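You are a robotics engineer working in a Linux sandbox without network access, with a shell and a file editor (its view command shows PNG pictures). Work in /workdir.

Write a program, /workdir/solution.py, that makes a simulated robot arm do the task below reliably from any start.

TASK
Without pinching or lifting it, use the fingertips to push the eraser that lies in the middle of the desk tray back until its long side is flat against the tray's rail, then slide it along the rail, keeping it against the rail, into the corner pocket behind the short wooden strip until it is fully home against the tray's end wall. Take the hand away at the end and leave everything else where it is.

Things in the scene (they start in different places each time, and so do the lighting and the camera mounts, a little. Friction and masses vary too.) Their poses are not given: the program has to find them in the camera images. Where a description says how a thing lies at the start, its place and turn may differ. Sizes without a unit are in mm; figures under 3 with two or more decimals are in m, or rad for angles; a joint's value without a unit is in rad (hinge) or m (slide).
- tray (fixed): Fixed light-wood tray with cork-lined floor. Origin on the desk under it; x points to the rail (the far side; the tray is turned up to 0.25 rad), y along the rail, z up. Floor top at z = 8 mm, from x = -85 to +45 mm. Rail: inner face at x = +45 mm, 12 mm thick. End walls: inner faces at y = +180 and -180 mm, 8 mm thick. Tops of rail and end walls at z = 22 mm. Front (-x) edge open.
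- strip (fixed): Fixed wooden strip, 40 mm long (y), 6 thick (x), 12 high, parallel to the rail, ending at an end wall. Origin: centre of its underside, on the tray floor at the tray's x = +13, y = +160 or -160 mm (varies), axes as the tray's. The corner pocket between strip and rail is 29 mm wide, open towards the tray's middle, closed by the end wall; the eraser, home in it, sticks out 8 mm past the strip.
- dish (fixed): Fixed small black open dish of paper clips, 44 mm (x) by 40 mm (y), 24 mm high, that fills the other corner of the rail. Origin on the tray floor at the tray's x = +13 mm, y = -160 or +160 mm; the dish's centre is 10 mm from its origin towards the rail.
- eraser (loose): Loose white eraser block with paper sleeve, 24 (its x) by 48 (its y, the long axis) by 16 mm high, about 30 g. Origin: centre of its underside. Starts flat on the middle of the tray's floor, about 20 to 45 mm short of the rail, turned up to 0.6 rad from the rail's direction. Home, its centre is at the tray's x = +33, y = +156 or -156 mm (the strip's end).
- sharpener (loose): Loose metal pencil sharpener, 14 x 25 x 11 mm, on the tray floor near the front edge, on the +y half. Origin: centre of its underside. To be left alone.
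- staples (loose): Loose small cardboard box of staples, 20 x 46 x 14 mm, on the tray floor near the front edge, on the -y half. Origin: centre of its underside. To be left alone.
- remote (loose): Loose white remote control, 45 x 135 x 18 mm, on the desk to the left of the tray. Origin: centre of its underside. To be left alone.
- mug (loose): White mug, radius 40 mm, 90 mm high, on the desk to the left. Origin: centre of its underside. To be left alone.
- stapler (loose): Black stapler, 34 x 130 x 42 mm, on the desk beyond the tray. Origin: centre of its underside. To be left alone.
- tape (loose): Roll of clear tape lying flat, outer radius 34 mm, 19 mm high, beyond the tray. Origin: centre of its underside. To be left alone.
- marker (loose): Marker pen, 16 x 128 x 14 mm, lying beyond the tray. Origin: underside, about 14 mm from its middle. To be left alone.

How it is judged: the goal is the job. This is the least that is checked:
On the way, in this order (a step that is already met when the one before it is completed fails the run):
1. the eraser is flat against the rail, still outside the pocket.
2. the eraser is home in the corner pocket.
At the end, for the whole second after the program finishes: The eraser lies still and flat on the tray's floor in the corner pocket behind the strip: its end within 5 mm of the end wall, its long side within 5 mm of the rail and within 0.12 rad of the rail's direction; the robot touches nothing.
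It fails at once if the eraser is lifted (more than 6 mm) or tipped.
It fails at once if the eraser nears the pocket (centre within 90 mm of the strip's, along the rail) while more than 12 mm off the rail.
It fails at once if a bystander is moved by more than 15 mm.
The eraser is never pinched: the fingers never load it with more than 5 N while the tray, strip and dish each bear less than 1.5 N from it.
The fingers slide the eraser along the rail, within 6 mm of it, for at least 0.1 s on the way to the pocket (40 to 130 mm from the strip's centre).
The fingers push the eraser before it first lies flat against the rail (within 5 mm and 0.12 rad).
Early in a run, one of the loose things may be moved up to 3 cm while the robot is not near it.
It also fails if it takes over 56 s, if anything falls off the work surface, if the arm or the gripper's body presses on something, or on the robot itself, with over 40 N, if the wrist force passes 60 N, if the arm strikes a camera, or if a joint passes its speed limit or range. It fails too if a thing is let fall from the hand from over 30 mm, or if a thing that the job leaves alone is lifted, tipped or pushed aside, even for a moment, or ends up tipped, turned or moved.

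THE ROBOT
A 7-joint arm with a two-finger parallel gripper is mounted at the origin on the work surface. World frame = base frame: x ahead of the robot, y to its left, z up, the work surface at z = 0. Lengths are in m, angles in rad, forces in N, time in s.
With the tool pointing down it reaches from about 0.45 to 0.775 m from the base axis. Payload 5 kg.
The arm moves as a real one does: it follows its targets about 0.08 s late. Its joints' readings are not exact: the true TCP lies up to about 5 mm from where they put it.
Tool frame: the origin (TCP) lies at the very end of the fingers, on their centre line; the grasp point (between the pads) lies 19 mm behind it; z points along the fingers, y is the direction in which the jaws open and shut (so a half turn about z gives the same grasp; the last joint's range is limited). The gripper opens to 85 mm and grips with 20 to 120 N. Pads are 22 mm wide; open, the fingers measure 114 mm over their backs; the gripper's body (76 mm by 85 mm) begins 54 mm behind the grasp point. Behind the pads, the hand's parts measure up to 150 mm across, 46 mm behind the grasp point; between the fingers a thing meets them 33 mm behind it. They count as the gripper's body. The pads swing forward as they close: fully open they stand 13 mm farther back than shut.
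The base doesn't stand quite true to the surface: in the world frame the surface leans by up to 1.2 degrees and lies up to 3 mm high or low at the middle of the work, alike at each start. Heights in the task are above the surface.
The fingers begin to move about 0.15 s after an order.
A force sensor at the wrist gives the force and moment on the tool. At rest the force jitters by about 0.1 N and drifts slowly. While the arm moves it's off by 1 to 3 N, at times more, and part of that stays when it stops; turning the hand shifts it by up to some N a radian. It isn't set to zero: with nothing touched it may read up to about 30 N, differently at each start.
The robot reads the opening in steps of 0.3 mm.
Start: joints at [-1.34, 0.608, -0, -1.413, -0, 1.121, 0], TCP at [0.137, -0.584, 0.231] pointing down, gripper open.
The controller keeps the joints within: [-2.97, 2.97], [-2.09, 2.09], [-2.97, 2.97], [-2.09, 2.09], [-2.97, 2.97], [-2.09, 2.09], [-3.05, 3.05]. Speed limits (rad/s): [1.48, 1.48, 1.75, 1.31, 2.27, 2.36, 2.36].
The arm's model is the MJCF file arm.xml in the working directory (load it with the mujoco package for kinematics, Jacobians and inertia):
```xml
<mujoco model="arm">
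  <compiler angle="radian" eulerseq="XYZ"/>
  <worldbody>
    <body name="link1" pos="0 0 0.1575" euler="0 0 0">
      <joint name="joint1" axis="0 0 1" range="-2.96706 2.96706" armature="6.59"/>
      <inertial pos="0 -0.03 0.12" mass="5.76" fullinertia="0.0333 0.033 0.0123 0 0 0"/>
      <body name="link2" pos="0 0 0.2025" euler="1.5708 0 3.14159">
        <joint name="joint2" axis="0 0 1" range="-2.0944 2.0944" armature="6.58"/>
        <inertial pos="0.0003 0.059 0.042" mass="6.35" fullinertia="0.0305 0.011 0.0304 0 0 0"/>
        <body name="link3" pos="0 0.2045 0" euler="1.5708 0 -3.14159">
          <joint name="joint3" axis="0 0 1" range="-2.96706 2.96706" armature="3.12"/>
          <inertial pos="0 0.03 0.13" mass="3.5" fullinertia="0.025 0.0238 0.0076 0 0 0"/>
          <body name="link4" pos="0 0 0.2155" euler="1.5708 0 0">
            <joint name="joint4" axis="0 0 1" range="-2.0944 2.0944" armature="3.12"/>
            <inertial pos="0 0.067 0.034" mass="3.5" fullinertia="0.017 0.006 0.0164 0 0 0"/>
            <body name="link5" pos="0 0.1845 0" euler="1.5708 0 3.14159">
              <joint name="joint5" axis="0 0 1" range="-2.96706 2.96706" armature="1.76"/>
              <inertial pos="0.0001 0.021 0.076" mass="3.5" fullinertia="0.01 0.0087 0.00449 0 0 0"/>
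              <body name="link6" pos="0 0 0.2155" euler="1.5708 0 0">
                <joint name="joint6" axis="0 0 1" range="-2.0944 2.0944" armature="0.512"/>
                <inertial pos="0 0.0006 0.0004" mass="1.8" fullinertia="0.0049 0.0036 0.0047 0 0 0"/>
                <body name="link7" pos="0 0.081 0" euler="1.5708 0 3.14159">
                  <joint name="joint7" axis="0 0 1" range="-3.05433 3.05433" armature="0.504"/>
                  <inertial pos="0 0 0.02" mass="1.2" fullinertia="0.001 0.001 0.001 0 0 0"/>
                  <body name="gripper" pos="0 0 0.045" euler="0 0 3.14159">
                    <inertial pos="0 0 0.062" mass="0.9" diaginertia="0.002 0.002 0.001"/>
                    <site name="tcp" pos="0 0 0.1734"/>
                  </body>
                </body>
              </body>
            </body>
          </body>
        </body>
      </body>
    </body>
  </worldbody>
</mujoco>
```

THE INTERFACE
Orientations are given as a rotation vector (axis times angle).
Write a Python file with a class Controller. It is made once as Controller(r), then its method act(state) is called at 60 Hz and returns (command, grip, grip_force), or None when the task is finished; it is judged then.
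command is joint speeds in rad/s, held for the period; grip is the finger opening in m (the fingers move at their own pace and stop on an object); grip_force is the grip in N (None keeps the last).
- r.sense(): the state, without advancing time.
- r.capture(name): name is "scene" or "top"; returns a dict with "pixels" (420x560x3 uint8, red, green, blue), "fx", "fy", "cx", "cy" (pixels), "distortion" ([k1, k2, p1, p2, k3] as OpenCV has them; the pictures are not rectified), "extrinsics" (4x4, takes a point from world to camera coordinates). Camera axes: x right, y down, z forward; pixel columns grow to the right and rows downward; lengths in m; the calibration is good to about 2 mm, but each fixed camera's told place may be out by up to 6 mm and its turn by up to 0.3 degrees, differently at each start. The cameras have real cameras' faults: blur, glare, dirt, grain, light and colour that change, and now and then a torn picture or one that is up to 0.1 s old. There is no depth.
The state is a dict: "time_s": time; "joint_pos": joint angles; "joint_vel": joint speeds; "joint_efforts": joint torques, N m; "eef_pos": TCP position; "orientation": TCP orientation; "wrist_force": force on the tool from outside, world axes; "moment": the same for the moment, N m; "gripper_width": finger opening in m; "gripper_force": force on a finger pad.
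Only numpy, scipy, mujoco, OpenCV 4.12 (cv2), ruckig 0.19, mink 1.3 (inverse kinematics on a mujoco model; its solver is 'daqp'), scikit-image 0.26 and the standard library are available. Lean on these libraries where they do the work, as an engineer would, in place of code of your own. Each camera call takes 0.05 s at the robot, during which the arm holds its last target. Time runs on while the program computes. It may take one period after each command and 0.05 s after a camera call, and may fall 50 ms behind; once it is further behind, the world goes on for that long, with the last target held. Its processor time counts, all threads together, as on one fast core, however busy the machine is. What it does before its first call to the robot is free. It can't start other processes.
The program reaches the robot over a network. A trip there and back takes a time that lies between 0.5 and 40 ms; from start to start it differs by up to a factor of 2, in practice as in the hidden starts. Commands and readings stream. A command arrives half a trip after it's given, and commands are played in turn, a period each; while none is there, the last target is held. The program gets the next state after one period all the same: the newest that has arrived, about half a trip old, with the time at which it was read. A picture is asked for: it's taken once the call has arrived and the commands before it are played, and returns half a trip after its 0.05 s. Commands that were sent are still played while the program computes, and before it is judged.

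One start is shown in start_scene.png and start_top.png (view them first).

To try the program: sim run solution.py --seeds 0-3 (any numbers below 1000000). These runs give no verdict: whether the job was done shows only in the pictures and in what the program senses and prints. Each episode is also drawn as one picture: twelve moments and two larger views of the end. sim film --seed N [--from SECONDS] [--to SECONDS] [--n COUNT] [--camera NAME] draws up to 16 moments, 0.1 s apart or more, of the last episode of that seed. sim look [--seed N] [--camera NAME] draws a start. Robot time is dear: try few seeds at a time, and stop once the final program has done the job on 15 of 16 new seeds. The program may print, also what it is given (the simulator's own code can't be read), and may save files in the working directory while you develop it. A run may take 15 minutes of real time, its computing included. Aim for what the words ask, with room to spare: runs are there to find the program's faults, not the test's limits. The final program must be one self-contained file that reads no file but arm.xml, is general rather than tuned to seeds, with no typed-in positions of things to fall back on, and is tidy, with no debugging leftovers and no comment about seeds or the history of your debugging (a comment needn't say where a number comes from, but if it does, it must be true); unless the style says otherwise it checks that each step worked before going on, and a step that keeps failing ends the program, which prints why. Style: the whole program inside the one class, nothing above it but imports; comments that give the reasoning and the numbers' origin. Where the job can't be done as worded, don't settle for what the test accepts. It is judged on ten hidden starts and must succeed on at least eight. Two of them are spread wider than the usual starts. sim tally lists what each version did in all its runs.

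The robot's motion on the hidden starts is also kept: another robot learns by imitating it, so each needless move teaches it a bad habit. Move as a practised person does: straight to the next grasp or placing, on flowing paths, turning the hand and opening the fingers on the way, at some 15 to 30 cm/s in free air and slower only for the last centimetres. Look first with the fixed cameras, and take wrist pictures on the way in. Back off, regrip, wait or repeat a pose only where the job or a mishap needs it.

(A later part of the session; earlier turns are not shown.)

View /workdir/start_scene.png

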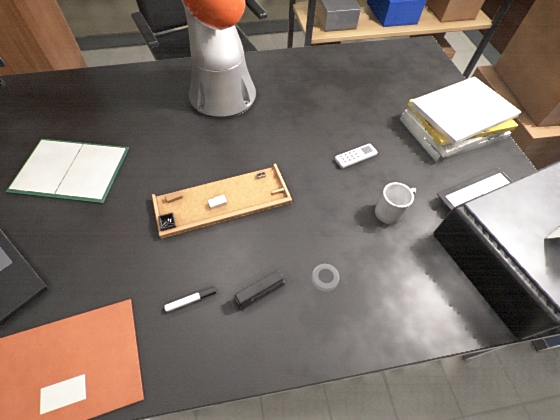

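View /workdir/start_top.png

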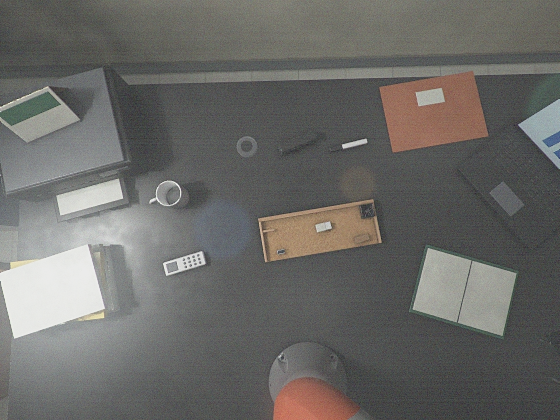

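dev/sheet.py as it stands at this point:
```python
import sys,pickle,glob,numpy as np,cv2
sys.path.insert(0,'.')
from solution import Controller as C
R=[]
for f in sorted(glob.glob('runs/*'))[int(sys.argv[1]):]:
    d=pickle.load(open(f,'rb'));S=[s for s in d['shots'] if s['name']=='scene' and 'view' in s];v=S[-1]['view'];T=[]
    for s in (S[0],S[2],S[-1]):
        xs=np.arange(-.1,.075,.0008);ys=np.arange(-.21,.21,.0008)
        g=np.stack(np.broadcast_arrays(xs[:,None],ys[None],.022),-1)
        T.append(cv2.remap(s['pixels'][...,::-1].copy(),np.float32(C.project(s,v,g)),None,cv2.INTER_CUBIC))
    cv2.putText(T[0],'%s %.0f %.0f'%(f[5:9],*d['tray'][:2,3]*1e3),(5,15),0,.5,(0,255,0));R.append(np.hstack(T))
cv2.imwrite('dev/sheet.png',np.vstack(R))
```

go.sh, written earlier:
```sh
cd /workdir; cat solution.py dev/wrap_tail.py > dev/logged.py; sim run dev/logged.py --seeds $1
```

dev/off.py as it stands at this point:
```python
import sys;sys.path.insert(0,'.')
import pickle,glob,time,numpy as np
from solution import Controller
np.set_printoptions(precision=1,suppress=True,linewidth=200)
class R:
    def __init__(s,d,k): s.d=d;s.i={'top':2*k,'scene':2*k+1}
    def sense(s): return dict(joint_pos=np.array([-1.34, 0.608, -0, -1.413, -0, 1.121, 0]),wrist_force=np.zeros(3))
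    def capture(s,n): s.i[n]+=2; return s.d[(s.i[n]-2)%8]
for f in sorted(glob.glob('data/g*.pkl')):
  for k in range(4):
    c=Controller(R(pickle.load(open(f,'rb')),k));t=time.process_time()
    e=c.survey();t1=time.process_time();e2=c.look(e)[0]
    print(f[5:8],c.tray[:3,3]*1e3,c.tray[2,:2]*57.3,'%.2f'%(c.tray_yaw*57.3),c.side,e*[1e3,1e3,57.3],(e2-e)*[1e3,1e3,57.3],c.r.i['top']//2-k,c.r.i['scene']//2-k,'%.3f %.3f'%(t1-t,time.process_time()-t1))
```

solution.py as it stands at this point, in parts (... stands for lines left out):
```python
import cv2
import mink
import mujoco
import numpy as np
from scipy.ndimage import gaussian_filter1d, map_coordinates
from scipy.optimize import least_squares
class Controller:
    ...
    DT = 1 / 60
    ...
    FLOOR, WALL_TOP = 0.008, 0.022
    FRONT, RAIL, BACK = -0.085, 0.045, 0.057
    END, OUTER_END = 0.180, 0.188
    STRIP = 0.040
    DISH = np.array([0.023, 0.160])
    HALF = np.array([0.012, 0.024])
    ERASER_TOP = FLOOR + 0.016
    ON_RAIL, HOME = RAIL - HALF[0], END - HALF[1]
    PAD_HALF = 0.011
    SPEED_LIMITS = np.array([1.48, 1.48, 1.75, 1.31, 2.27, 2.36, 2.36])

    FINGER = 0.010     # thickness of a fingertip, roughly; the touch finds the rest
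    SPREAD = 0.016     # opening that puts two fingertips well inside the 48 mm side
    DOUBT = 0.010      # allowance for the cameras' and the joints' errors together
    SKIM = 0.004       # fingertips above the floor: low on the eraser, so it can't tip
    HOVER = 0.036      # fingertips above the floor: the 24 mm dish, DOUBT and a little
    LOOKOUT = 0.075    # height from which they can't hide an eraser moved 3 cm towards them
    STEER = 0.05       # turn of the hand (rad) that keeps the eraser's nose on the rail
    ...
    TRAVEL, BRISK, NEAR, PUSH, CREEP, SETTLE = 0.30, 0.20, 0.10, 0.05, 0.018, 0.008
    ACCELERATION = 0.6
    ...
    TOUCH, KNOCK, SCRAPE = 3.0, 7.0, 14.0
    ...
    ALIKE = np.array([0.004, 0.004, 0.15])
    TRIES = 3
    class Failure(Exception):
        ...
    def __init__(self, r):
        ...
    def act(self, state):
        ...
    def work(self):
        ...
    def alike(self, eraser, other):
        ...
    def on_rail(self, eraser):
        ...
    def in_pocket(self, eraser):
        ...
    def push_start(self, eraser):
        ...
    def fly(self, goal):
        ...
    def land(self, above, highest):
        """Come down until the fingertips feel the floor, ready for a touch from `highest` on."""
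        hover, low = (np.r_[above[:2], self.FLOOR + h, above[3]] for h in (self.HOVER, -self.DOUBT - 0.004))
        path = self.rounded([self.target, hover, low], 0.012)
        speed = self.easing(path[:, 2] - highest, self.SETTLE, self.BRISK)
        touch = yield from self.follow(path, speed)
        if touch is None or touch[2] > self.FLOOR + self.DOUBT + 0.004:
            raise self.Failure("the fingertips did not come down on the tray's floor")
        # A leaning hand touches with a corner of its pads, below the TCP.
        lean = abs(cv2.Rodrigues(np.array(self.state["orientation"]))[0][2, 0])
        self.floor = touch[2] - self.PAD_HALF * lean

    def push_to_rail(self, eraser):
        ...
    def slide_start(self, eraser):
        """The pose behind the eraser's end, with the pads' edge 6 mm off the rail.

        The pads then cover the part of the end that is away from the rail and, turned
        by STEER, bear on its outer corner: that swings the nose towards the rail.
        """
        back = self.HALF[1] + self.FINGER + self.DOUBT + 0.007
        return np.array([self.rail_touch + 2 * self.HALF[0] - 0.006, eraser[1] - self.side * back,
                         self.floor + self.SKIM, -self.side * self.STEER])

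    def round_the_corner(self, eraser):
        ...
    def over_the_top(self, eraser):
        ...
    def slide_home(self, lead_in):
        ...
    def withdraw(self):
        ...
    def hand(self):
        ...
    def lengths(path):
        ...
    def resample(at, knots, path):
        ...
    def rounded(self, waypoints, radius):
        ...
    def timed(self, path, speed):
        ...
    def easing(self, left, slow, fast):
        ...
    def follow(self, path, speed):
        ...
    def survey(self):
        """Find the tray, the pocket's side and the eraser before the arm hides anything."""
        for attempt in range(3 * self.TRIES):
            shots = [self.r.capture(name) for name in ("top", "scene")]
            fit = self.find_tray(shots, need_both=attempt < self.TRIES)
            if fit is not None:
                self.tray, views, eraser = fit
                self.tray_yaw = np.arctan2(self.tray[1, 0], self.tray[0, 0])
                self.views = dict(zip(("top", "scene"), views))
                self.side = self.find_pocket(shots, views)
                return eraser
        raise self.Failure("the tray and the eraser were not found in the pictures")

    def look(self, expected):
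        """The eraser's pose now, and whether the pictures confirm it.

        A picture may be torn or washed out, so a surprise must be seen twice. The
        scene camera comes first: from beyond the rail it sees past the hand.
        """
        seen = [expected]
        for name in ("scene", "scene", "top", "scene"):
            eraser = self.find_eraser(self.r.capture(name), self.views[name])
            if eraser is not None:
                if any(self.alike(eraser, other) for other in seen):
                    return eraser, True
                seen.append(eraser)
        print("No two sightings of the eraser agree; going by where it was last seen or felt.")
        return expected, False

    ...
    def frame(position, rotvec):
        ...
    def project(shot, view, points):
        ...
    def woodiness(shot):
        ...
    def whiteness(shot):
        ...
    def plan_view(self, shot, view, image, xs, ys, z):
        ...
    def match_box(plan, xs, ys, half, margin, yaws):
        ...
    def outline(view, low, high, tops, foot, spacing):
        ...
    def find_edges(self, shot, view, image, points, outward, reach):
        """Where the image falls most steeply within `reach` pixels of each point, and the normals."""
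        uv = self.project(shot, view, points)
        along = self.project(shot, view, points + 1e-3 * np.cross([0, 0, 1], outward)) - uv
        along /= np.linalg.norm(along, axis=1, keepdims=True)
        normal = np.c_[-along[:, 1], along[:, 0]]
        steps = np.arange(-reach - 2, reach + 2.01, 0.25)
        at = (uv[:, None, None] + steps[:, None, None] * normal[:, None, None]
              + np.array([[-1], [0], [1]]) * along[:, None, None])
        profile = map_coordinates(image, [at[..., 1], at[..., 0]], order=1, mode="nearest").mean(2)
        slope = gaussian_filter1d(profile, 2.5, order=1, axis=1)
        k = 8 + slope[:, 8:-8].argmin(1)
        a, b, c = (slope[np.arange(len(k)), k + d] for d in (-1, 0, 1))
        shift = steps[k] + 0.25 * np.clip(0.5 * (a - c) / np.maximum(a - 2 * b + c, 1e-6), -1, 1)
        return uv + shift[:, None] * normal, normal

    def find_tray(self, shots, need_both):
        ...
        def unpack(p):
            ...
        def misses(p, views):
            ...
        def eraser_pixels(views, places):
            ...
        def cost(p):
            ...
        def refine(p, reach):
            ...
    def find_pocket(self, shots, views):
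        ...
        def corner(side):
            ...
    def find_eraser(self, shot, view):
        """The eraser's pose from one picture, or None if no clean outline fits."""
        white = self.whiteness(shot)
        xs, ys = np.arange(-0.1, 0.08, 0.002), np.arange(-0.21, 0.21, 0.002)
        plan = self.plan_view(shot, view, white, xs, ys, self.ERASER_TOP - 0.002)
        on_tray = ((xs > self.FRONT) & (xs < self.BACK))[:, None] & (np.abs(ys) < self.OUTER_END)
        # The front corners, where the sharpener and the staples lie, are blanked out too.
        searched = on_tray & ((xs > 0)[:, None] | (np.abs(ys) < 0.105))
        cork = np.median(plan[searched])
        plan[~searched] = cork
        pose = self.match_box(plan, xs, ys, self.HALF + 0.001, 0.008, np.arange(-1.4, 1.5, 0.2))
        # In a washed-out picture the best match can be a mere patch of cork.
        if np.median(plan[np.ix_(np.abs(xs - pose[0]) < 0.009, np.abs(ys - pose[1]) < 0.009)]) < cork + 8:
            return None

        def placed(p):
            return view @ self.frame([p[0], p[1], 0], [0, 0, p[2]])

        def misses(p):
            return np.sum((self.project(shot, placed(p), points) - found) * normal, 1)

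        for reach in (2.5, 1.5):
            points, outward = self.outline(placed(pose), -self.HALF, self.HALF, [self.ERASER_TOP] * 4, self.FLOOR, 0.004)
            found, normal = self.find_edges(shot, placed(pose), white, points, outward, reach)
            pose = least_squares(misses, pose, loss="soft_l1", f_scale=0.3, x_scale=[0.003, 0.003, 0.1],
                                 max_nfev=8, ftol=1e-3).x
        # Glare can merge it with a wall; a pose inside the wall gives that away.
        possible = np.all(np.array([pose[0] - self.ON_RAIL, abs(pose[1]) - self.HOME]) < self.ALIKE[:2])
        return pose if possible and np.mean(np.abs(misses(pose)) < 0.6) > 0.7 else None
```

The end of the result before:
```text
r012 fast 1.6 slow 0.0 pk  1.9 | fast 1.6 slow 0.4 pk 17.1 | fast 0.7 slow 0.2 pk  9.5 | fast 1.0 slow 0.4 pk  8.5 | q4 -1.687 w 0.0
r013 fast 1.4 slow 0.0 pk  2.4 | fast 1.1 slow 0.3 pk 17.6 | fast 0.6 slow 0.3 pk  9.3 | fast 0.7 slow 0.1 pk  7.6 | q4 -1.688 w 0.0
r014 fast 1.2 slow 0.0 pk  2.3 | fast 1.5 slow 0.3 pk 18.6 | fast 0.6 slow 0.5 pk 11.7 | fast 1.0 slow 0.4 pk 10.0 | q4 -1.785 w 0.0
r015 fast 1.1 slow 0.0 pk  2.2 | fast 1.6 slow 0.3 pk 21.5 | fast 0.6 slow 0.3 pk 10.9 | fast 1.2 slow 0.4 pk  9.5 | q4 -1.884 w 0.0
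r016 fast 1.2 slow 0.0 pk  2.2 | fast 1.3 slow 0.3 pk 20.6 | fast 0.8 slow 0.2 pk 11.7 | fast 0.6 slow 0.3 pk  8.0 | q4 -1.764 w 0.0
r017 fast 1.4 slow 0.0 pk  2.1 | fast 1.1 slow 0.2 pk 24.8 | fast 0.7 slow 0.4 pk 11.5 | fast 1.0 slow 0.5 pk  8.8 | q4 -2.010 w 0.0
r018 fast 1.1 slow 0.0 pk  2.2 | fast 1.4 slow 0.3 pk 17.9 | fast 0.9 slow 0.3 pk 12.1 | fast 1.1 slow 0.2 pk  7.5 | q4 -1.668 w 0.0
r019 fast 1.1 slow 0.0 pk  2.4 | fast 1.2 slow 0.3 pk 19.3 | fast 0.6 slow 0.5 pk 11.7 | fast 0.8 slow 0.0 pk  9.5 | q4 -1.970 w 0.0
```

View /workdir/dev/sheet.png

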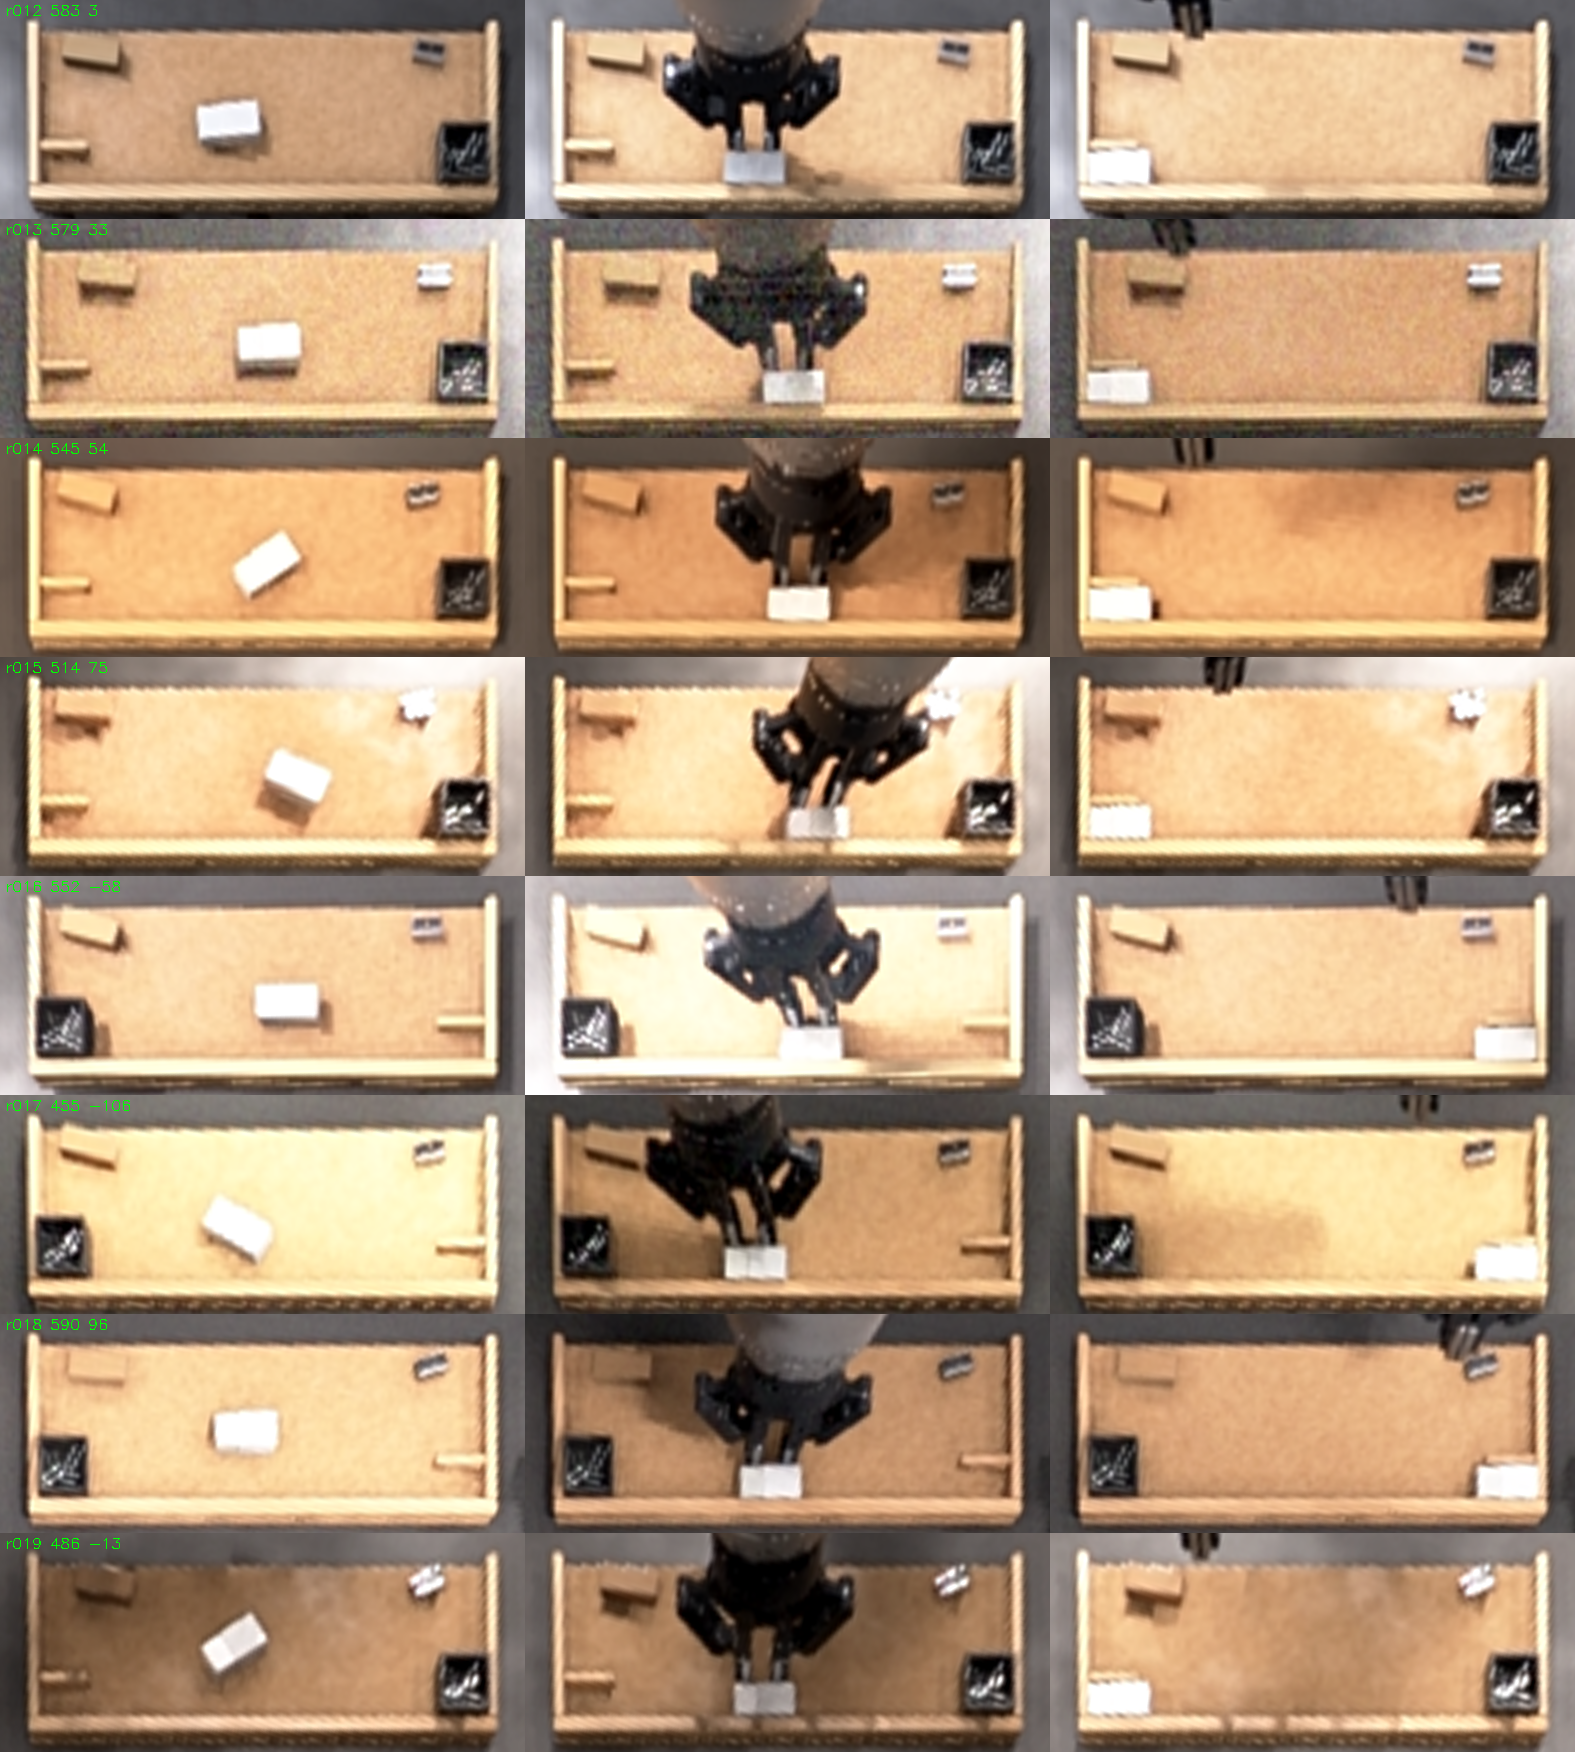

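```bash
cd /workdir; cat > dev/dbg.py <<'E'
import sys,pickle,glob,numpy as np,cv2
sys.path.insert(0,'.')
from solution import Controller as C
np.set_printoptions(precision=1,suppress=True,linewidth=200)
c=C.__new__(C);mb=C.match_box;last=[0]
def m(*a): last[0]=mb(*a);return last[0]
c.match_box=m
n=bad=0
for f in sorted(glob.glob('runs/*')):
    d=pickle.load(open(f,'rb'))
    for i,s in enumerate(d['shots']):
        if 'view' in s and s['name']=='scene':
            e=c.find_eraser(s,s['view']);n+=1
            if e is None or s['e'] is None or abs(e-s['e'])[:2].max()>.002 or (abs(e[1])>.14 and abs(e[2])>.15): print(f,i,'coarse',last[0]*[1e3,1e3,57.3],None if e is None else e*[1e3,1e3,57.3],None if s['e'] is None else s['e']*[1e3,1e3,57.3]);bad+=e is None
print(n,bad)
E
python3 dev/dbg.py
```

```text
runs/r001.pkl 4 coarse [ 34.  168.  -68.8] None [ -59.8 -139.9    3.1]
runs/r002.pkl 3 coarse [34. 18. -0.] [34.3 17.1  1.8] None
runs/r004.pkl 4 coarse [ 32. 156.  -0.] None None
runs/r005.pkl 11 coarse [ 30.  154.   11.5] None [ 26.2 163.6   1.5]
runs/r005.pkl 13 coarse [ 32. 156.  -0.] None [ 31.7 162.3   1.3]
runs/r008.pkl 13 coarse [ 32. 156.  -0.] None [ 30.4 162.2   3.2]
runs/r009.pkl 2 coarse [-4.  16.  34.4] None None
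runs/r011.pkl 6 coarse [  32. -156.   -0.] None None
runs/r012.pkl 4 coarse [  32. -154.   -0.] [  29.1 -152.9  -15.6] [  29.1 -152.9  -15.6]
runs/r015.pkl 4 coarse [  32. -156.   -0.] None None
runs/r015.pkl 5 coarse [  32. -156.   -0.] None None
runs/r015.pkl 7 coarse [  32. -156.   -0.] None None
runs/r016.pkl 4 coarse [ 34. 154.  -0.] None None
140 11
```

```bash
cd /workdir; python3 - <<'E'
s=open('solution.py').read()
def rep(a,b):
    global s
    assert a in s,a
    s=s.replace(a,b)
rep("FINGER = 0.010     # thickness of a fingertip, roughly; the touch finds the rest","FINGER = 0.013     # from the TCP to where a shut finger's back pushes, measured by touch")
rep("self.FINGER + self.DOUBT + 0.007","self.FINGER + self.DOUBT + 0.005")
rep('''< cork + 8:
            return None
''','''< cork + 8:
            return None
        # In the pocket the strip and the walls crowd its edges, and the 2 mm match is the surer.
        if abs(pose[1]) > self.HOME - self.STRIP / 2:
            return pose if abs(pose[1]) < self.HOME + self.ALIKE[1] else None
''')
rep('''        # Glare can merge it with a wall; a pose inside the wall gives that away.
        possible = np.all(np.array([pose[0] - self.ON_RAIL, abs(pose[1]) - self.HOME]) < self.ALIKE[:2])
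''','''        # Glare can merge it with the rail; a pose inside the rail gives that away.
        possible = pose[0] < self.ON_RAIL + self.ALIKE[0]
''')
open('solution.py','w').write(s)
E
python3 dev/dbg.py; python3 - <<'E'
import pickle,glob,numpy as np,sys
sys.path.insert(0,'/workdir')
from solution import Controller as C
c=C.__new__(C)
for f in sorted(glob.glob('/workdir/runs/*')):
    s=[s for s in pickle.load(open(f,'rb'))['shots'] if s['name']=='scene'][-1];print(np.round(c.find_eraser(s,s['view'])*[1e3,1e3,1],1),end=' ')
E
```

```text
runs/r000.pkl 5 coarse [ 30. 156.  -0.] [ 30. 156.  -0.] [ 32.  155.6   1.9]
runs/r001.pkl 4 coarse [ 34.  168.  -68.8] None [ -59.8 -139.9    3.1]
runs/r002.pkl 3 coarse [34. 18. -0.] [34.3 17.1  1.8] None
runs/r004.pkl 4 coarse [ 32. 156.  -0.] [ 32. 156.  -0.] None
runs/r005.pkl 9 coarse [ 34. 156.  -0.] [ 34. 156.  -0.] [ 35.5 153.5   3.8]
runs/r005.pkl 10 coarse [ 34. 158.  -0.] [ 34. 158.  -0.] [ 35.2 155.2   3.6]
runs/r005.pkl 11 coarse [ 30.  154.   11.5] [ 30.  154.   11.5] [ 26.2 163.6   1.5]
runs/r005.pkl 13 coarse [ 32. 156.  -0.] [ 32. 156.  -0.] [ 31.7 162.3   1.3]
runs/r006.pkl 8 coarse [  32. -142.   -0.] [  32. -142.   -0.] [  32.8 -139.8    3.6]
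runs/r006.pkl 10 coarse [  32. -158.   -0.] [  32. -158.   -0.] [  33.3 -154.8    2.6]
runs/r007.pkl 11 coarse [  32. -158.   -0.] [  32. -158.   -0.] [  32.3 -155.9    4.4]
runs/r008.pkl 11 coarse [ 34. 158.  -0.] [ 34. 158.  -0.] [ 34.8 155.7   5.9]
runs/r008.pkl 13 coarse [ 32. 156.  -0.] [ 32. 156.  -0.] [ 30.4 162.2   3.2]
runs/r009.pkl 2 coarse [-4.  16.  34.4] None None
runs/r011.pkl 6 coarse [  32. -156.   -0.] [  32. -156.   -0.] None
runs/r012.pkl 4 coarse [  32. -154.   -0.] [  32. -154.   -0.] [  29.1 -152.9  -15.6]
runs/r015.pkl 4 coarse [  32. -156.   -0.] [  32. -156.   -0.] None
runs/r015.pkl 5 coarse [  32. -156.   -0.] [  32. -156.   -0.] None
runs/r015.pkl 7 coarse [  32. -156.   -0.] [  32. -156.   -0.] None
runs/r016.pkl 4 coarse [ 34. 154.  -0.] [ 34. 154.  -0.] None
140 2
[ 30. 156.  -0.] [ 32. 156.  -0.] [  32. -156.   -0.] [ 34. 156.  -0.] [ 32. 156.  -0.] [ 34. 156.  -0.] [  32. -156.   -0.] [  30. -156.   -0.] [ 32. 156.  -0.] [ 32. 156.  -0.] [  32. -154.   -0.] [  32. -154.   -0.] [  32. -154.   -0.] [  34. -156.   -0.] [  32. -154.   -0.] [  32. -156.   -0.] [ 34. 154.  -0.] [ 34. 156.  -0.] [ 34. 156.  -0.] [  32. -156.   -0.]
```

```bash
cd /workdir; sed -i 's/xs, ys, self.ERASER_TOP - 0.002)/xs, ys, self.ERASER_TOP - 0.001)/' solution.py; python3 dev/dbg.py | tail -1; python3 dev/off.py | awk '{print $(NF-3),$(NF-2)}' | sort | uniq -c; md5sum solution.py; bash dev/go.sh 200-207 | grep -v drawn; python3 dev/sheet.py 20
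```

View /workdir/dev/sheet.png

```text
140 2
     47 1 2
      1 2 3
e2b784768ce28e33972d4f33af81a6fd  solution.py
seed 200: ran (14.52 s, 0.07 s of it while the program computed)
  peaks (forces smoothed over 0.04 s; joint_speed as a share of its limit): {'wrist_N': 14.24, 'joint_speed': 0.36}
  printed:
    0.00 eraser [-11.5  24.6 -26.3]
    0.00 eraser [-13.   23.  -24.9]
    3.96 eraser [-11.1  24.7 -26. ]
    5.91 touch [-43.   40.2  11.1 -26.3]
    8.07 touch [14.  19.1 15.1  0. ]
    8.07 eraser [34.1 20.5  2.4]
    11.95 touch [ 33.8 125.6  15.1  -2.9]
    13.17 eraser [ 34. 156.  -0.]
    The eraser is home.
    tray [547.5  90.8   1.1] -0.16 side 1
seed 201: ran (13.89 s)
  peaks (forces smoothed over 0.04 s; joint_speed as a share of its limit): {'wrist_N': 17.64, 'joint_speed': 0.39}
  printed:
    0.00 eraser [ -9.8 -29.5 -16.4]
    0.00 eraser [-11.8 -28.9 -14.2]
    3.34 eraser [-10.2 -29.2 -15.3]
    5.25 touch [-43.5 -19.3  11.5 -16.4]
    7.23 touch [ 12.5 -32.7  15.5   0. ]
    7.23 eraser [ 34.  -31.8   1.2]
    11.32 touch [ 32.3 119.6  15.5  -2.9]
    12.53 eraser [ 34. 156.  -0.]
    The eraser is home.
    tray [502.4  31.3   1.3] 0.04 side 1
seed 202: ran (13.38 s)
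  peaks (forces smoothed over 0.04 s; joint_speed as a share of its limit): {'wrist_N': 15.4, 'joint_speed': 0.41}
  printed:
    0.00 eraser [-4.2 -8.8 -0.5]
    0.00 eraser [-4.9 -8.2  1.7]
    3.56 eraser [-4.2 -8.5  1.9]
    5.51 touch [-39.2  -8.1  11.1  -0.5]
    7.33 touch [12.6 -8.6 15.1  0. ]
    7.33 eraser [32.8 -7.8  5.8]
    10.82 touch [  32.3 -116.    15.1    2.9]
    12.03 eraser [  32. -156.   -0.]
    The eraser is home.
    tray [456.6  89.5  -0.2] 0.1 side -1
seed 203: ran (14.97 s)
  peaks (forces smoothed over 0.04 s; joint_speed as a share of its limit): {'wrist_N': 9.64, 'joint_speed': 0.39}
  printed:
    0.00 eraser [-0.8 21.6 31.9]
    0.00 eraser None
    0.00 eraser [-0.8 21.6 31.9]
    0.00 eraser None
    0.00 eraser [-0.8 21.6 32. ]
    0.00 eraser None
    0.00 eraser [-0.8 21.3 32. ]
    0.00 eraser None
    3.42 eraser None
    3.42 eraser None
    3.42 eraser None
    3.42 eraser None
    No two sightings of the eraser agree; going by where it was last seen or felt.
    6.74 touch [-30.5   2.8  16.6  32. ]
    8.78 touch [14.2 28.1 20.6  0. ]
    8.78 eraser [30.4 20.5  0.8]
    8.78 eraser [30.2 20.5  1.2]
    12.40 touch [ 34.  118.6  20.6  -2.9]
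    13.62 eraser [ 34. 154.  -0.]
    The eraser is home.
    tray [ 586.4 -129.9   -0.1] -0.13 side 1
seed 204: ran (13.82 s)
  peaks (forces smoothed over 0.04 s; joint_speed as a share of its limit): {'wrist_N': 14.53, 'joint_speed': 0.36}
  printed:
    0.00 eraser [ -9.5 -17.6 -21.6]
    0.00 eraser [-12.6 -18.  -17.3]
    3.36 eraser [-10.1 -17.7 -17.6]
    5.07 touch [-42.3  -4.9  13.1 -21.6]
    7.00 touch [ 10.9 -22.5  17.1   0. ]
    7.00 eraser [ 33.8 -22.5   2.5]
    11.25 touch [ 30.7 124.   17.1  -2.9]
    12.47 eraser [ 34. 156.  -0.]
    The eraser is home.
    tray [561.9 -11.9   1.4] -0.14 side 1
seed 205: ran (13.36 s)
  peaks (forces smoothed over 0.04 s; joint_speed as a share of its limit): {'wrist_N': 14.97, 'joint_speed': 0.38}
  printed:
    0.00 eraser [-5.7 21.6 30.2]
    0.00 eraser [-7.7 21.6 32.8]
    3.24 eraser [-6.1 21.5 33.1]
    5.30 touch [-36.1   4.   10.3  30.2]
    7.27 touch [11.7 28.  14.3  0. ]
    7.27 eraser [33.2 26.8  1.6]
    10.78 touch [ 31.4 119.5  14.3  -2.9]
    12.00 eraser [ 32. 156.  -0.]
    The eraser is home.
    tray [518.7 -38.6   3.8] -0.15 side 1
seed 206: ran (12.95 s)
  peaks (forces smoothed over 0.04 s; joint_speed as a share of its limit): {'wrist_N': 8.49, 'joint_speed': 0.33}
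  printed:
    0.00 eraser [  2.4 -24.6   6.5]
    0.00 eraser [ -0.8 -24.7  11. ]
    3.11 eraser [  1.5 -24.6  11.1]
    4.33 touch [-32.8 -28.7  17.    6.5]
    6.28 touch [ 16.9 -23.4  21.    0. ]
    6.28 eraser [ 34.3 -24.7   1.1]
    10.37 touch [ 36.7 120.4  21.   -2.9]
    11.58 eraser [ 34. 156.  -0.]
    The eraser is home.
    tray [ 633.3 -125.2    0.9] -0.09 side 1
seed 207: ran (13.15 s)
  peaks (forces smoothed over 0.04 s; joint_speed as a share of its limit): {'wrist_N': 13.23, 'joint_speed': 0.39}
  printed:
    0.00 eraser [ -3.    2.7 -10.9]
    0.00 eraser [ -3.9   1.8 -10.5]
    2.89 eraser [ -2.9   2.4 -10.7]
    4.66 touch [-37.4   9.   12.5 -10.9]
    6.81 touch [18.5  0.  16.5  0. ]
    6.81 eraser [33.2  1.8  1.4]
    10.58 touch [ 38.3 120.6  16.5  -2.9]
    11.80 eraser [ 34. 156.  -0.]
    The eraser is home.
    tray [ 448.6 -106.3    1.9] 0.04 side 1
8 run
```

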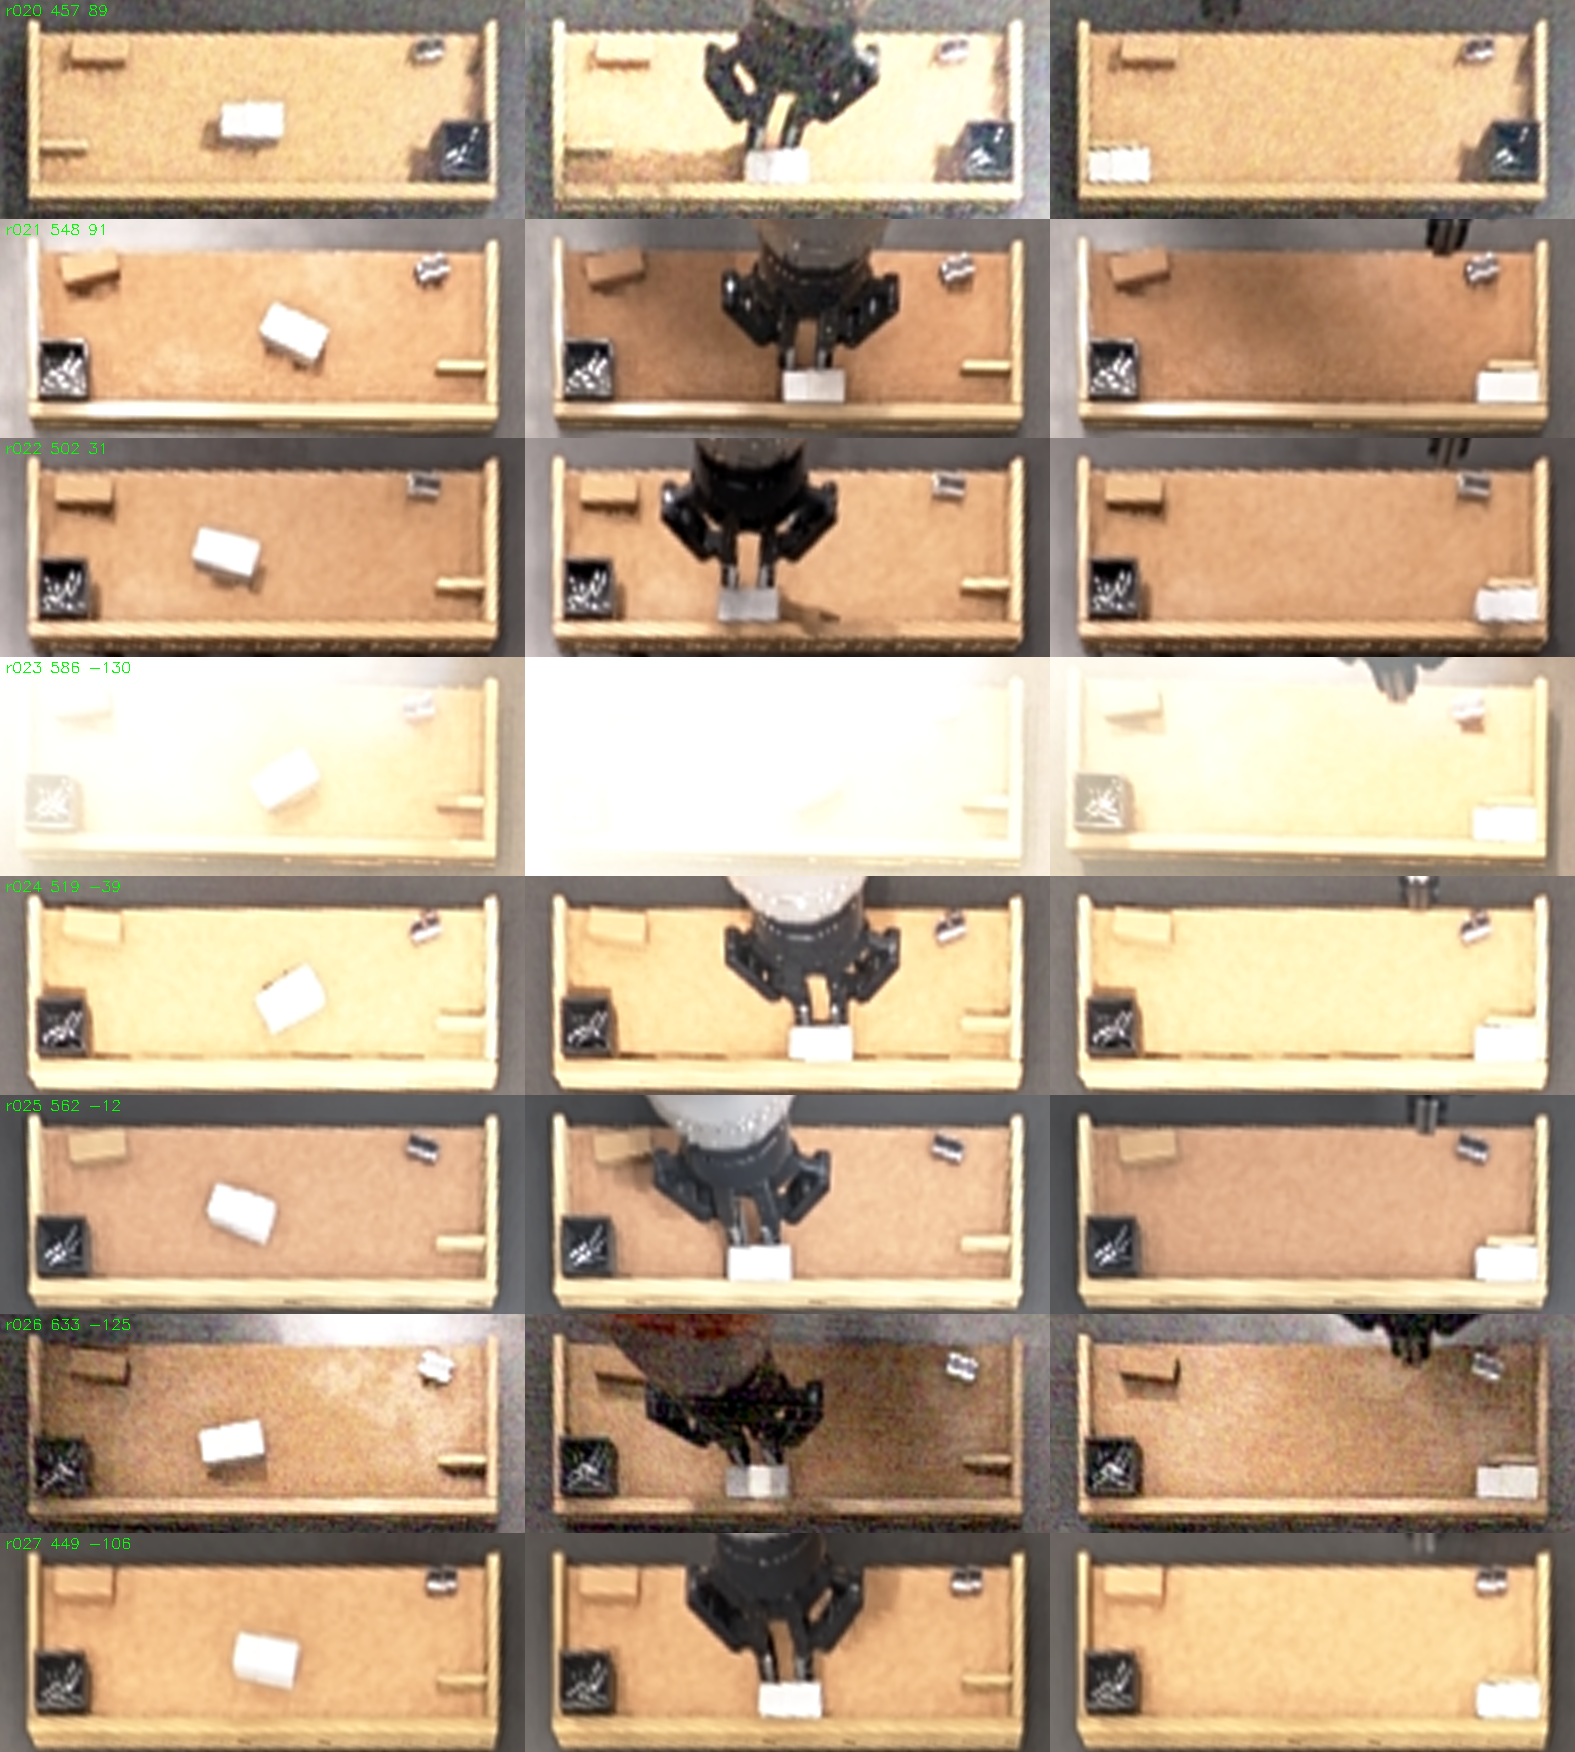

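```bash
cd /workdir; cat > dev/veil.py <<'E'
import sys;sys.path.insert(0,'.')
exec(open('dev/off.py').read().split('for f in')[0])
import copy,io,contextlib
rng=np.random.default_rng(0)
for cam in (0,1):
 for amp in (110,170,260):
  out=[]
  for f in sorted(glob.glob('data/g*.pkl')):
    d=pickle.load(open(f,'rb'));c0=Controller(R(d,0));e0=c0.survey()
    d=copy.deepcopy(d);u=c0.project(d[cam],c0.views[('top','scene')[cam]],np.zeros(3))+rng.normal(0,30,2)
    y,x=np.mgrid[:420,:560];g=amp*np.exp(-((x-u[0])**2+(y-u[1])**2)/2/110**2)
    for s in d[cam::2]: s['pixels']=np.uint8(np.clip(s['pixels']+g[...,None],0,255))
    c=Controller(R(d,0))
    try: e=c.survey()
    except c.Failure: out.append('FAIL');continue
    clean=pickle.load(open(f,'rb'));b='-'
    if 'scene' in c.views:
        k=c.find_eraser(clean[1],c.views['scene']);b='?' if k is None else '%.0f'%(np.abs(k-e0)[:2].max()*1e3)
    out.append('%.0f/%.0f/%s%s'%(np.abs(c.tray[:3,3]-c0.tray[:3,3]).max()*1e3,np.abs(e-e0)[:2].max()*1e3,b,'' if c.side==c0.side else 'SIDE'))
  print(cam,amp,*out)
E
OMP_NUM_THREADS=1 python3 dev/veil.py; sed -n '/def find_tray/,/def find_eraser/p' solution.py
```

```text
0 110 1/1/1 3/6/5 2/2/1 0/0/1 0/2/1 1/1/1 5/4/4 1/2/1 0/1/1 4/2/1 1/1/0 8/2/2
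0 170 0/2/3 3/5/5 2/2/2 3/2/2 2/1/1 1/3/2 2/2/3 2/3/3 1/0/0 4/2/2 1/1/1 8/2/2
0 260 5/2/3 16/14/17 7/3/3 7/2/2 7/1/1 3/3/3 6/2/3 5/2/3 4/1/1 5/2/2 2/1/1 12/2/3
1 110 6/2/2 8/0/14 2/0/1 2/1/1 9/0/6 0/0/0 1/1/1 6/0/5 5/1/3 2/0/2 7/0/5 1/0/0
1 170 11/1/7 10/1/21 8/1/6 8/0/7 10/0/8 10/0/27 4/1/6 7/0/6 4/0/4 7/0/6 8/0/6 1/2/2
1 260 10/1/39 10/1/20 14/1/36 6/0/26 9/0/27 6/0/? 7/0/? 9/1/29 3/2/8 8/1/5 12/1/22 6/0/22
    def find_tray(self, shots, need_both):
        """The tray's frame in the world and for each camera, and the eraser's pose; or None.

        The fit takes in both cameras' mounting errors, so they average out in the
        tray's place and drop out of all that is later measured on the tray.
        Unless `need_both`, one camera's sighting of the eraser will do.
        """
        low, high = np.array([self.FRONT, -self.OUTER_END]), np.array([self.BACK, self.OUTER_END])
        tops = (self.WALL_TOP, self.FLOOR, self.WALL_TOP, self.WALL_TOP)
        # Everywhere ahead of the base that the arm could work on a tray.
        xs, ys = np.arange(0.2, 0.95, 0.005), np.arange(-0.6, 0.6, 0.005)
        wood = [self.woodiness(s) for s in shots]
        plan = sum(self.plan_view(s, s["extrinsics"], w, xs, ys, 0.012) for s, w in zip(shots, wood))
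        x, y, yaw = self.match_box(plan, xs, ys, (high - low) / 2, 0.02, np.arange(-0.48, 0.49, 0.04))
        middle = (self.FRONT + self.BACK) / 2
        # Unknowns: the tray's place, lean and turn; each camera's shift and turn; how far
        # glow moves edges in each picture (pixels); the eraser's place. The spreads (one
        # sigma) are about half the stated tolerances.
        first = np.r_[x - middle * np.cos(yaw), y - middle * np.sin(yaw), 0, 0, 0, yaw, np.zeros(16)]
        spread = np.r_[1, 1, 0.002, 0.012, 0.012, 1, ([0.003] * 3 + [0.0025] * 3) * 2, 0.15, 0.15, 1, 1]

        def unpack(p):
            tray = self.frame(p[:3], [p[3], p[4], 0]) @ self.frame([0, 0, 0], [0, 0, p[5]])
            errors = p[6:18].reshape(2, 6)
            return tray, [self.frame(e[:3], e[3:]) @ s["extrinsics"] @ tray for s, e in zip(shots, errors)]

        def misses(p, views):
            return [np.sum((self.project(s, view, points) - found) * normal, 1) + glow
                    for s, view, (points, _), (found, normal), glow in zip(shots, views, outlines, edges, p[18:20])]

        def eraser_pixels(views, places):
            return np.ravel([self.project(s, view, np.r_[place[:2], self.ERASER_TOP])
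                             for s, view, place in zip(shots, views, places)])

        def cost(p):
            # arcsinh tames stray edge points without loosening the priors.
            views = unpack(p)[1]
            terms = [0.6 * np.arcsinh(np.concatenate(misses(p, views)) / 0.3), (p - first) / spread]
            if tie is not None:
                terms.append((eraser_pixels(views, [p[20:]] * 2) - tie) / 0.1)
            return np.concatenate(terms)

        def refine(p, reach):
            views = unpack(p)[1]
            outlines[:] = [self.outline(view, low, high, tops, 0, 0.01) for view in views]
            edges[:] = [self.find_edges(s, view, w, *o, reach) for s, view, w, o in zip(shots, views, wood, outlines)]
            return least_squares(cost, p, x_scale=np.minimum(spread, 0.01), max_nfev=8, ftol=1e-3).x

        outlines, edges, tie = [], [], None
        p = refine(first, 5)
        views = unpack(p)[1]
        erasers = [e for e in map(self.find_eraser, shots, views) if e is not None]
        # Both cameras must put the eraser in one place: that holds a camera in line
        # when glare has wiped out one of the end walls.
        if len(erasers) == 2 and np.hypot(*(erasers[0] - erasers[1])[:2]) < 0.015:
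            tie = eraser_pixels(views, erasers)
        elif need_both or not erasers:
            return None
        p[20:] = erasers[0][:2]
        p = refine(p, 2)
        tray, views = unpack(p)
        if np.mean(np.abs(np.concatenate(misses(p, views))) < 0.7) < 0.7:
            return None
        return tray, views, erasers[0] if tie is None else np.r_[p[20:], erasers[0][2]]

    def find_pocket(self, shots, views):
        """+1 or -1: the pocket is at the end that does not hold the black dish."""
        span = np.linspace(-0.014, 0.014, 8)

        def corner(side):
            return sum(self.plan_view(s, view, self.woodiness(s), self.DISH[0] + span,
                                      side * self.DISH[1] + span, self.WALL_TOP).mean()
                       for s, view in zip(shots, views))

        return max((1, -1), key=corner)

    def find_eraser(self, shot, view):
```

```bash
cd /workdir; cp solution.py dev/prev.py; python3 - <<'E'
s=open('solution.py').read()
def rep(a,b):
    global s
    assert a in s,a
    s=s.replace(a,b)
rep("touch[2] > self.FLOOR + self.DOUBT + 0.004","touch[2] > self.ERASER_TOP")
rep('''        """Where the image falls most steeply within `reach` pixels of each point, and the normals."""''',
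'''        """Where the image falls most steeply within `reach` pixels of each point.

        Returns those pixels, the edges' normals, and the falls in grey levels a pixel.
        """''')
rep("return uv + shift[:, None] * normal, normal\n","return uv + shift[:, None] * normal, normal, -b / 0.25\n")
rep("found, normal = self.find_edges(shot, placed","found, normal, _ = self.find_edges(shot, placed")
rep('''            return [np.sum((self.project(s, view, points) - found) * normal, 1) + glow
                    for s, view, (points, _), (found, normal), glow in zip(shots, views, outlines, edges, p[18:20])]
''','''            # A fall of under 8 grey levels a pixel is glare or grain, not the tray's edge.
            return [(np.sum((self.project(s, view, points) - found) * normal, 1) + glow)[(fall > 8) & use]
                    for s, view, (points, _), (found, normal, fall), glow, use
                    in zip(shots, views, outlines, edges, p[18:20], usable)]
''')
a=s.index("        outlines, edges, tie = [], [], None");b=s.index("    def find_pocket")
s=s[:a]+'''        outlines, edges, usable, tie = [], [], [True, True], None
        p = refine(first, 5)
        views = unpack(p)[1]
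        erasers = list(map(self.find_eraser, shots, views))
        usable = [e is not None for e in erasers]
        # Both cameras must put the eraser in one place: that holds a camera in line
        # when glare has wiped out one of the end walls.
        if all(usable) and np.hypot(*(erasers[0] - erasers[1])[:2]) < 0.015:
            tie = eraser_pixels(views, erasers)
        elif need_both or not any(usable):
            return None
        elif all(usable):
            usable[np.argmin([np.mean(fall) for _, _, fall in edges])] = False
        best = usable.index(True)
        p[20:] = erasers[best][:2]
        p = refine(p, 2)
        tray, views = unpack(p)
        eraser = self.find_eraser(shots[best], views[best])
        # One camera's clear view of the tray gives 60 to 100 edge points.
        if eraser is None or np.sum(np.abs(np.concatenate(misses(p, views))) < 0.7) < 40:
            return None
        return tray, views, usable, eraser

'''+s[b:]
rep("The tray's frame in the world and for each camera, and the eraser's pose; or None.","The tray's frame in the world and for each camera, the cameras used and the eraser; or None.")
rep("Unless `need_both`, one camera's sighting of the eraser will do.","Unless `need_both`, a camera too dazzled to show the eraser is left out.")
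rep("self.tray, views, eraser = fit","self.tray, views, usable, eraser = fit")
rep('''                self.side = self.find_pocket''','''                self.fitted = dict(zip(("top", "scene"), usable))
                self.side = self.find_pocket''')
rep('''            if eraser is not None:
                if any(self.alike(eraser, other) for other in seen):
                    return eraser, True
                seen.append(eraser)
''','''            if eraser is None:
                continue
            # A camera left out of the tray's fit can only tell of gross changes.
            if not self.fitted[name] and np.hypot(*(eraser - expected)[:2]) < 1.5 * self.DOUBT:
                return expected, False
            if any(self.alike(eraser, other) for other in seen):
                return eraser, self.fitted[name]
            seen.append(eraser)
''')
open('solution.py','w').write(s)
E
sed -i "s/if 'scene' in c.views:/if c.fitted['scene']:/" dev/veil.py
OMP_NUM_THREADS=1 python3 dev/veil.py
cat > dev/resurvey.py <<'E'
import sys;sys.path[:0]=['.','dev']
exec(open('dev/off.py').read().split('for f in')[0])
for f in sorted(glob.glob('runs/*')):
    d=pickle.load(open(f,'rb'));S=d['shots'];n=2
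    while S[n]['name']=='top' and S[n+1]['name']=='scene': n+=2
    c=Controller(R((S[:n]*4)[:8],0));e=c.survey()
    print(f[5:9],(c.tray[:3,3]-d['tray'][:3,3])*1e3,c.side==d['side'],e*[1e3,1e3,57.3],list(c.fitted.values()),c.r.i['top']//2)
E
OMP_NUM_THREADS=1 python3 dev/resurvey.py;python3 dev/off.py | awk '{print $(NF-3),$(NF-2)}' | sort | uniq -c
```

```text
0 110 1/1/1 8/3/3 2/2/1 0/0/1 2/1/1 1/1/1 5/4/5 1/2/1 0/1/1 3/2/1 1/1/0 3/1/1
0 170 2/2/3 8/3/3 1/2/2 2/2/2 2/1/1 2/3/3 6/2/3 1/3/3 0/1/1 3/2/1 3/2/2 3/1/1
0 260 2/2/3 8/3/3 1/2/2 2/2/2 2/1/1 2/3/3 6/2/3 1/3/3 2/1/1 3/2/1 3/2/2 3/1/1
1 110 6/1/2 0/0/2 4/0/- 2/1/1 2/0/- 4/0/2 1/1/2 2/1/- 5/1/3 2/0/2 3/0/- 1/0/1
1 170 3/0/- 4/0/- 4/0/- 2/0/- 2/0/- 2/0/- 1/1/- 2/1/- 3/0/- 4/0/- 3/0/- 1/1/1
1 260 3/0/- 4/0/- 4/0/- 2/0/- 2/0/- 2/0/- 1/1/- 2/1/- 3/0/- 4/0/- 3/0/- 2/0/-
r000 [-0.4  0.1 -1.5] True [-5.5  5.4 31.4] [True, True] 1
r001 [0. 0. 0.] True [  1.1 -28.1 -21.9] [True, True] 1
r002 [-0.4  0.1 -0.2] True [-7.3 17.4 -2.2] [True, True] 1
r003 [0. 0. 0.] True [-7.  -3.3  1. ] [True, True] 1
r004 [0.  0.1 0. ] True [ -1.9 -13.5  19. ] [True, True] 1
r005 [0. 0. 0.] True [-3.8 26.7 26.4] [True, True] 1
r006 [0. 0. 0.] True [-10.8  -3.4  -6. ] [True, True] 1
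r007 [0. 0. 0.] True [-2.5 14.5  0.7] [True, True] 1
r008 [-0.  0.  0.] True [-10.5 -14.3  -3.1] [True, True] 1
r009 [0. 0. 0.] True [-3.  14.7 29.9] [True, True] 1
r010 [-0. -0.  0.] True [-11.6  19.8  19.2] [True, True] 1
r011 [0. 0. 0.] True [ -9.1 -18.2  -5.5] [True, True] 1
r012 [-0. -0.  0.] True [ -4.  -27.5   4.1] [True, True] 1
r013 [0. 0. 0.] True [-2.7  4.8  2.5] [True, True] 1
r014 [0. 0. 0.] True [-0.6  2.7 33.5] [True, True] 1
r015 [ 0.1 -0.   0. ] True [ -5.6  28.1 -26.1] [True, True] 1
r016 [0. 0. 0.] True [-0.7 19.5 -1.4] [True, True] 1
r017 [0. 0. 0.] True [  2.6 -20.5 -30.9] [True, True] 1
r018 [0. 0. 0.] True [ -8.7 -13.7  -0.5] [True, True] 1
r019 [0. 0. 0.] True [-11.7 -22.9  32.8] [True, True] 1
r020 [0. 0. 0.] True [-4.2 -8.6 -0.5] [True, True] 1
r021 [-0.2  0.1 -0.1] True [-11.4  24.8 -26.3] [True, True] 1
r022 [0. 0. 0.] True [ -9.7 -29.3 -16.4] [True, True] 1
r023 [ 2.5 -1.   2. ] True [-0.9 20.2 32.2] [True, True] 4
r024 [0. 0. 0.] True [-5.6 21.6 30.2] [True, True] 1
r025 [0. 0. 0.] True [ -9.5 -17.7 -21.6] [True, True] 1
r026 [ 0. -0. -0.] True [  2.3 -24.6   6.5] [True, True] 1
r027 [0. 0. 0.] True [ -3.    2.6 -10.9] [True, True] 1
     47 1 2
      1 2 3
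```

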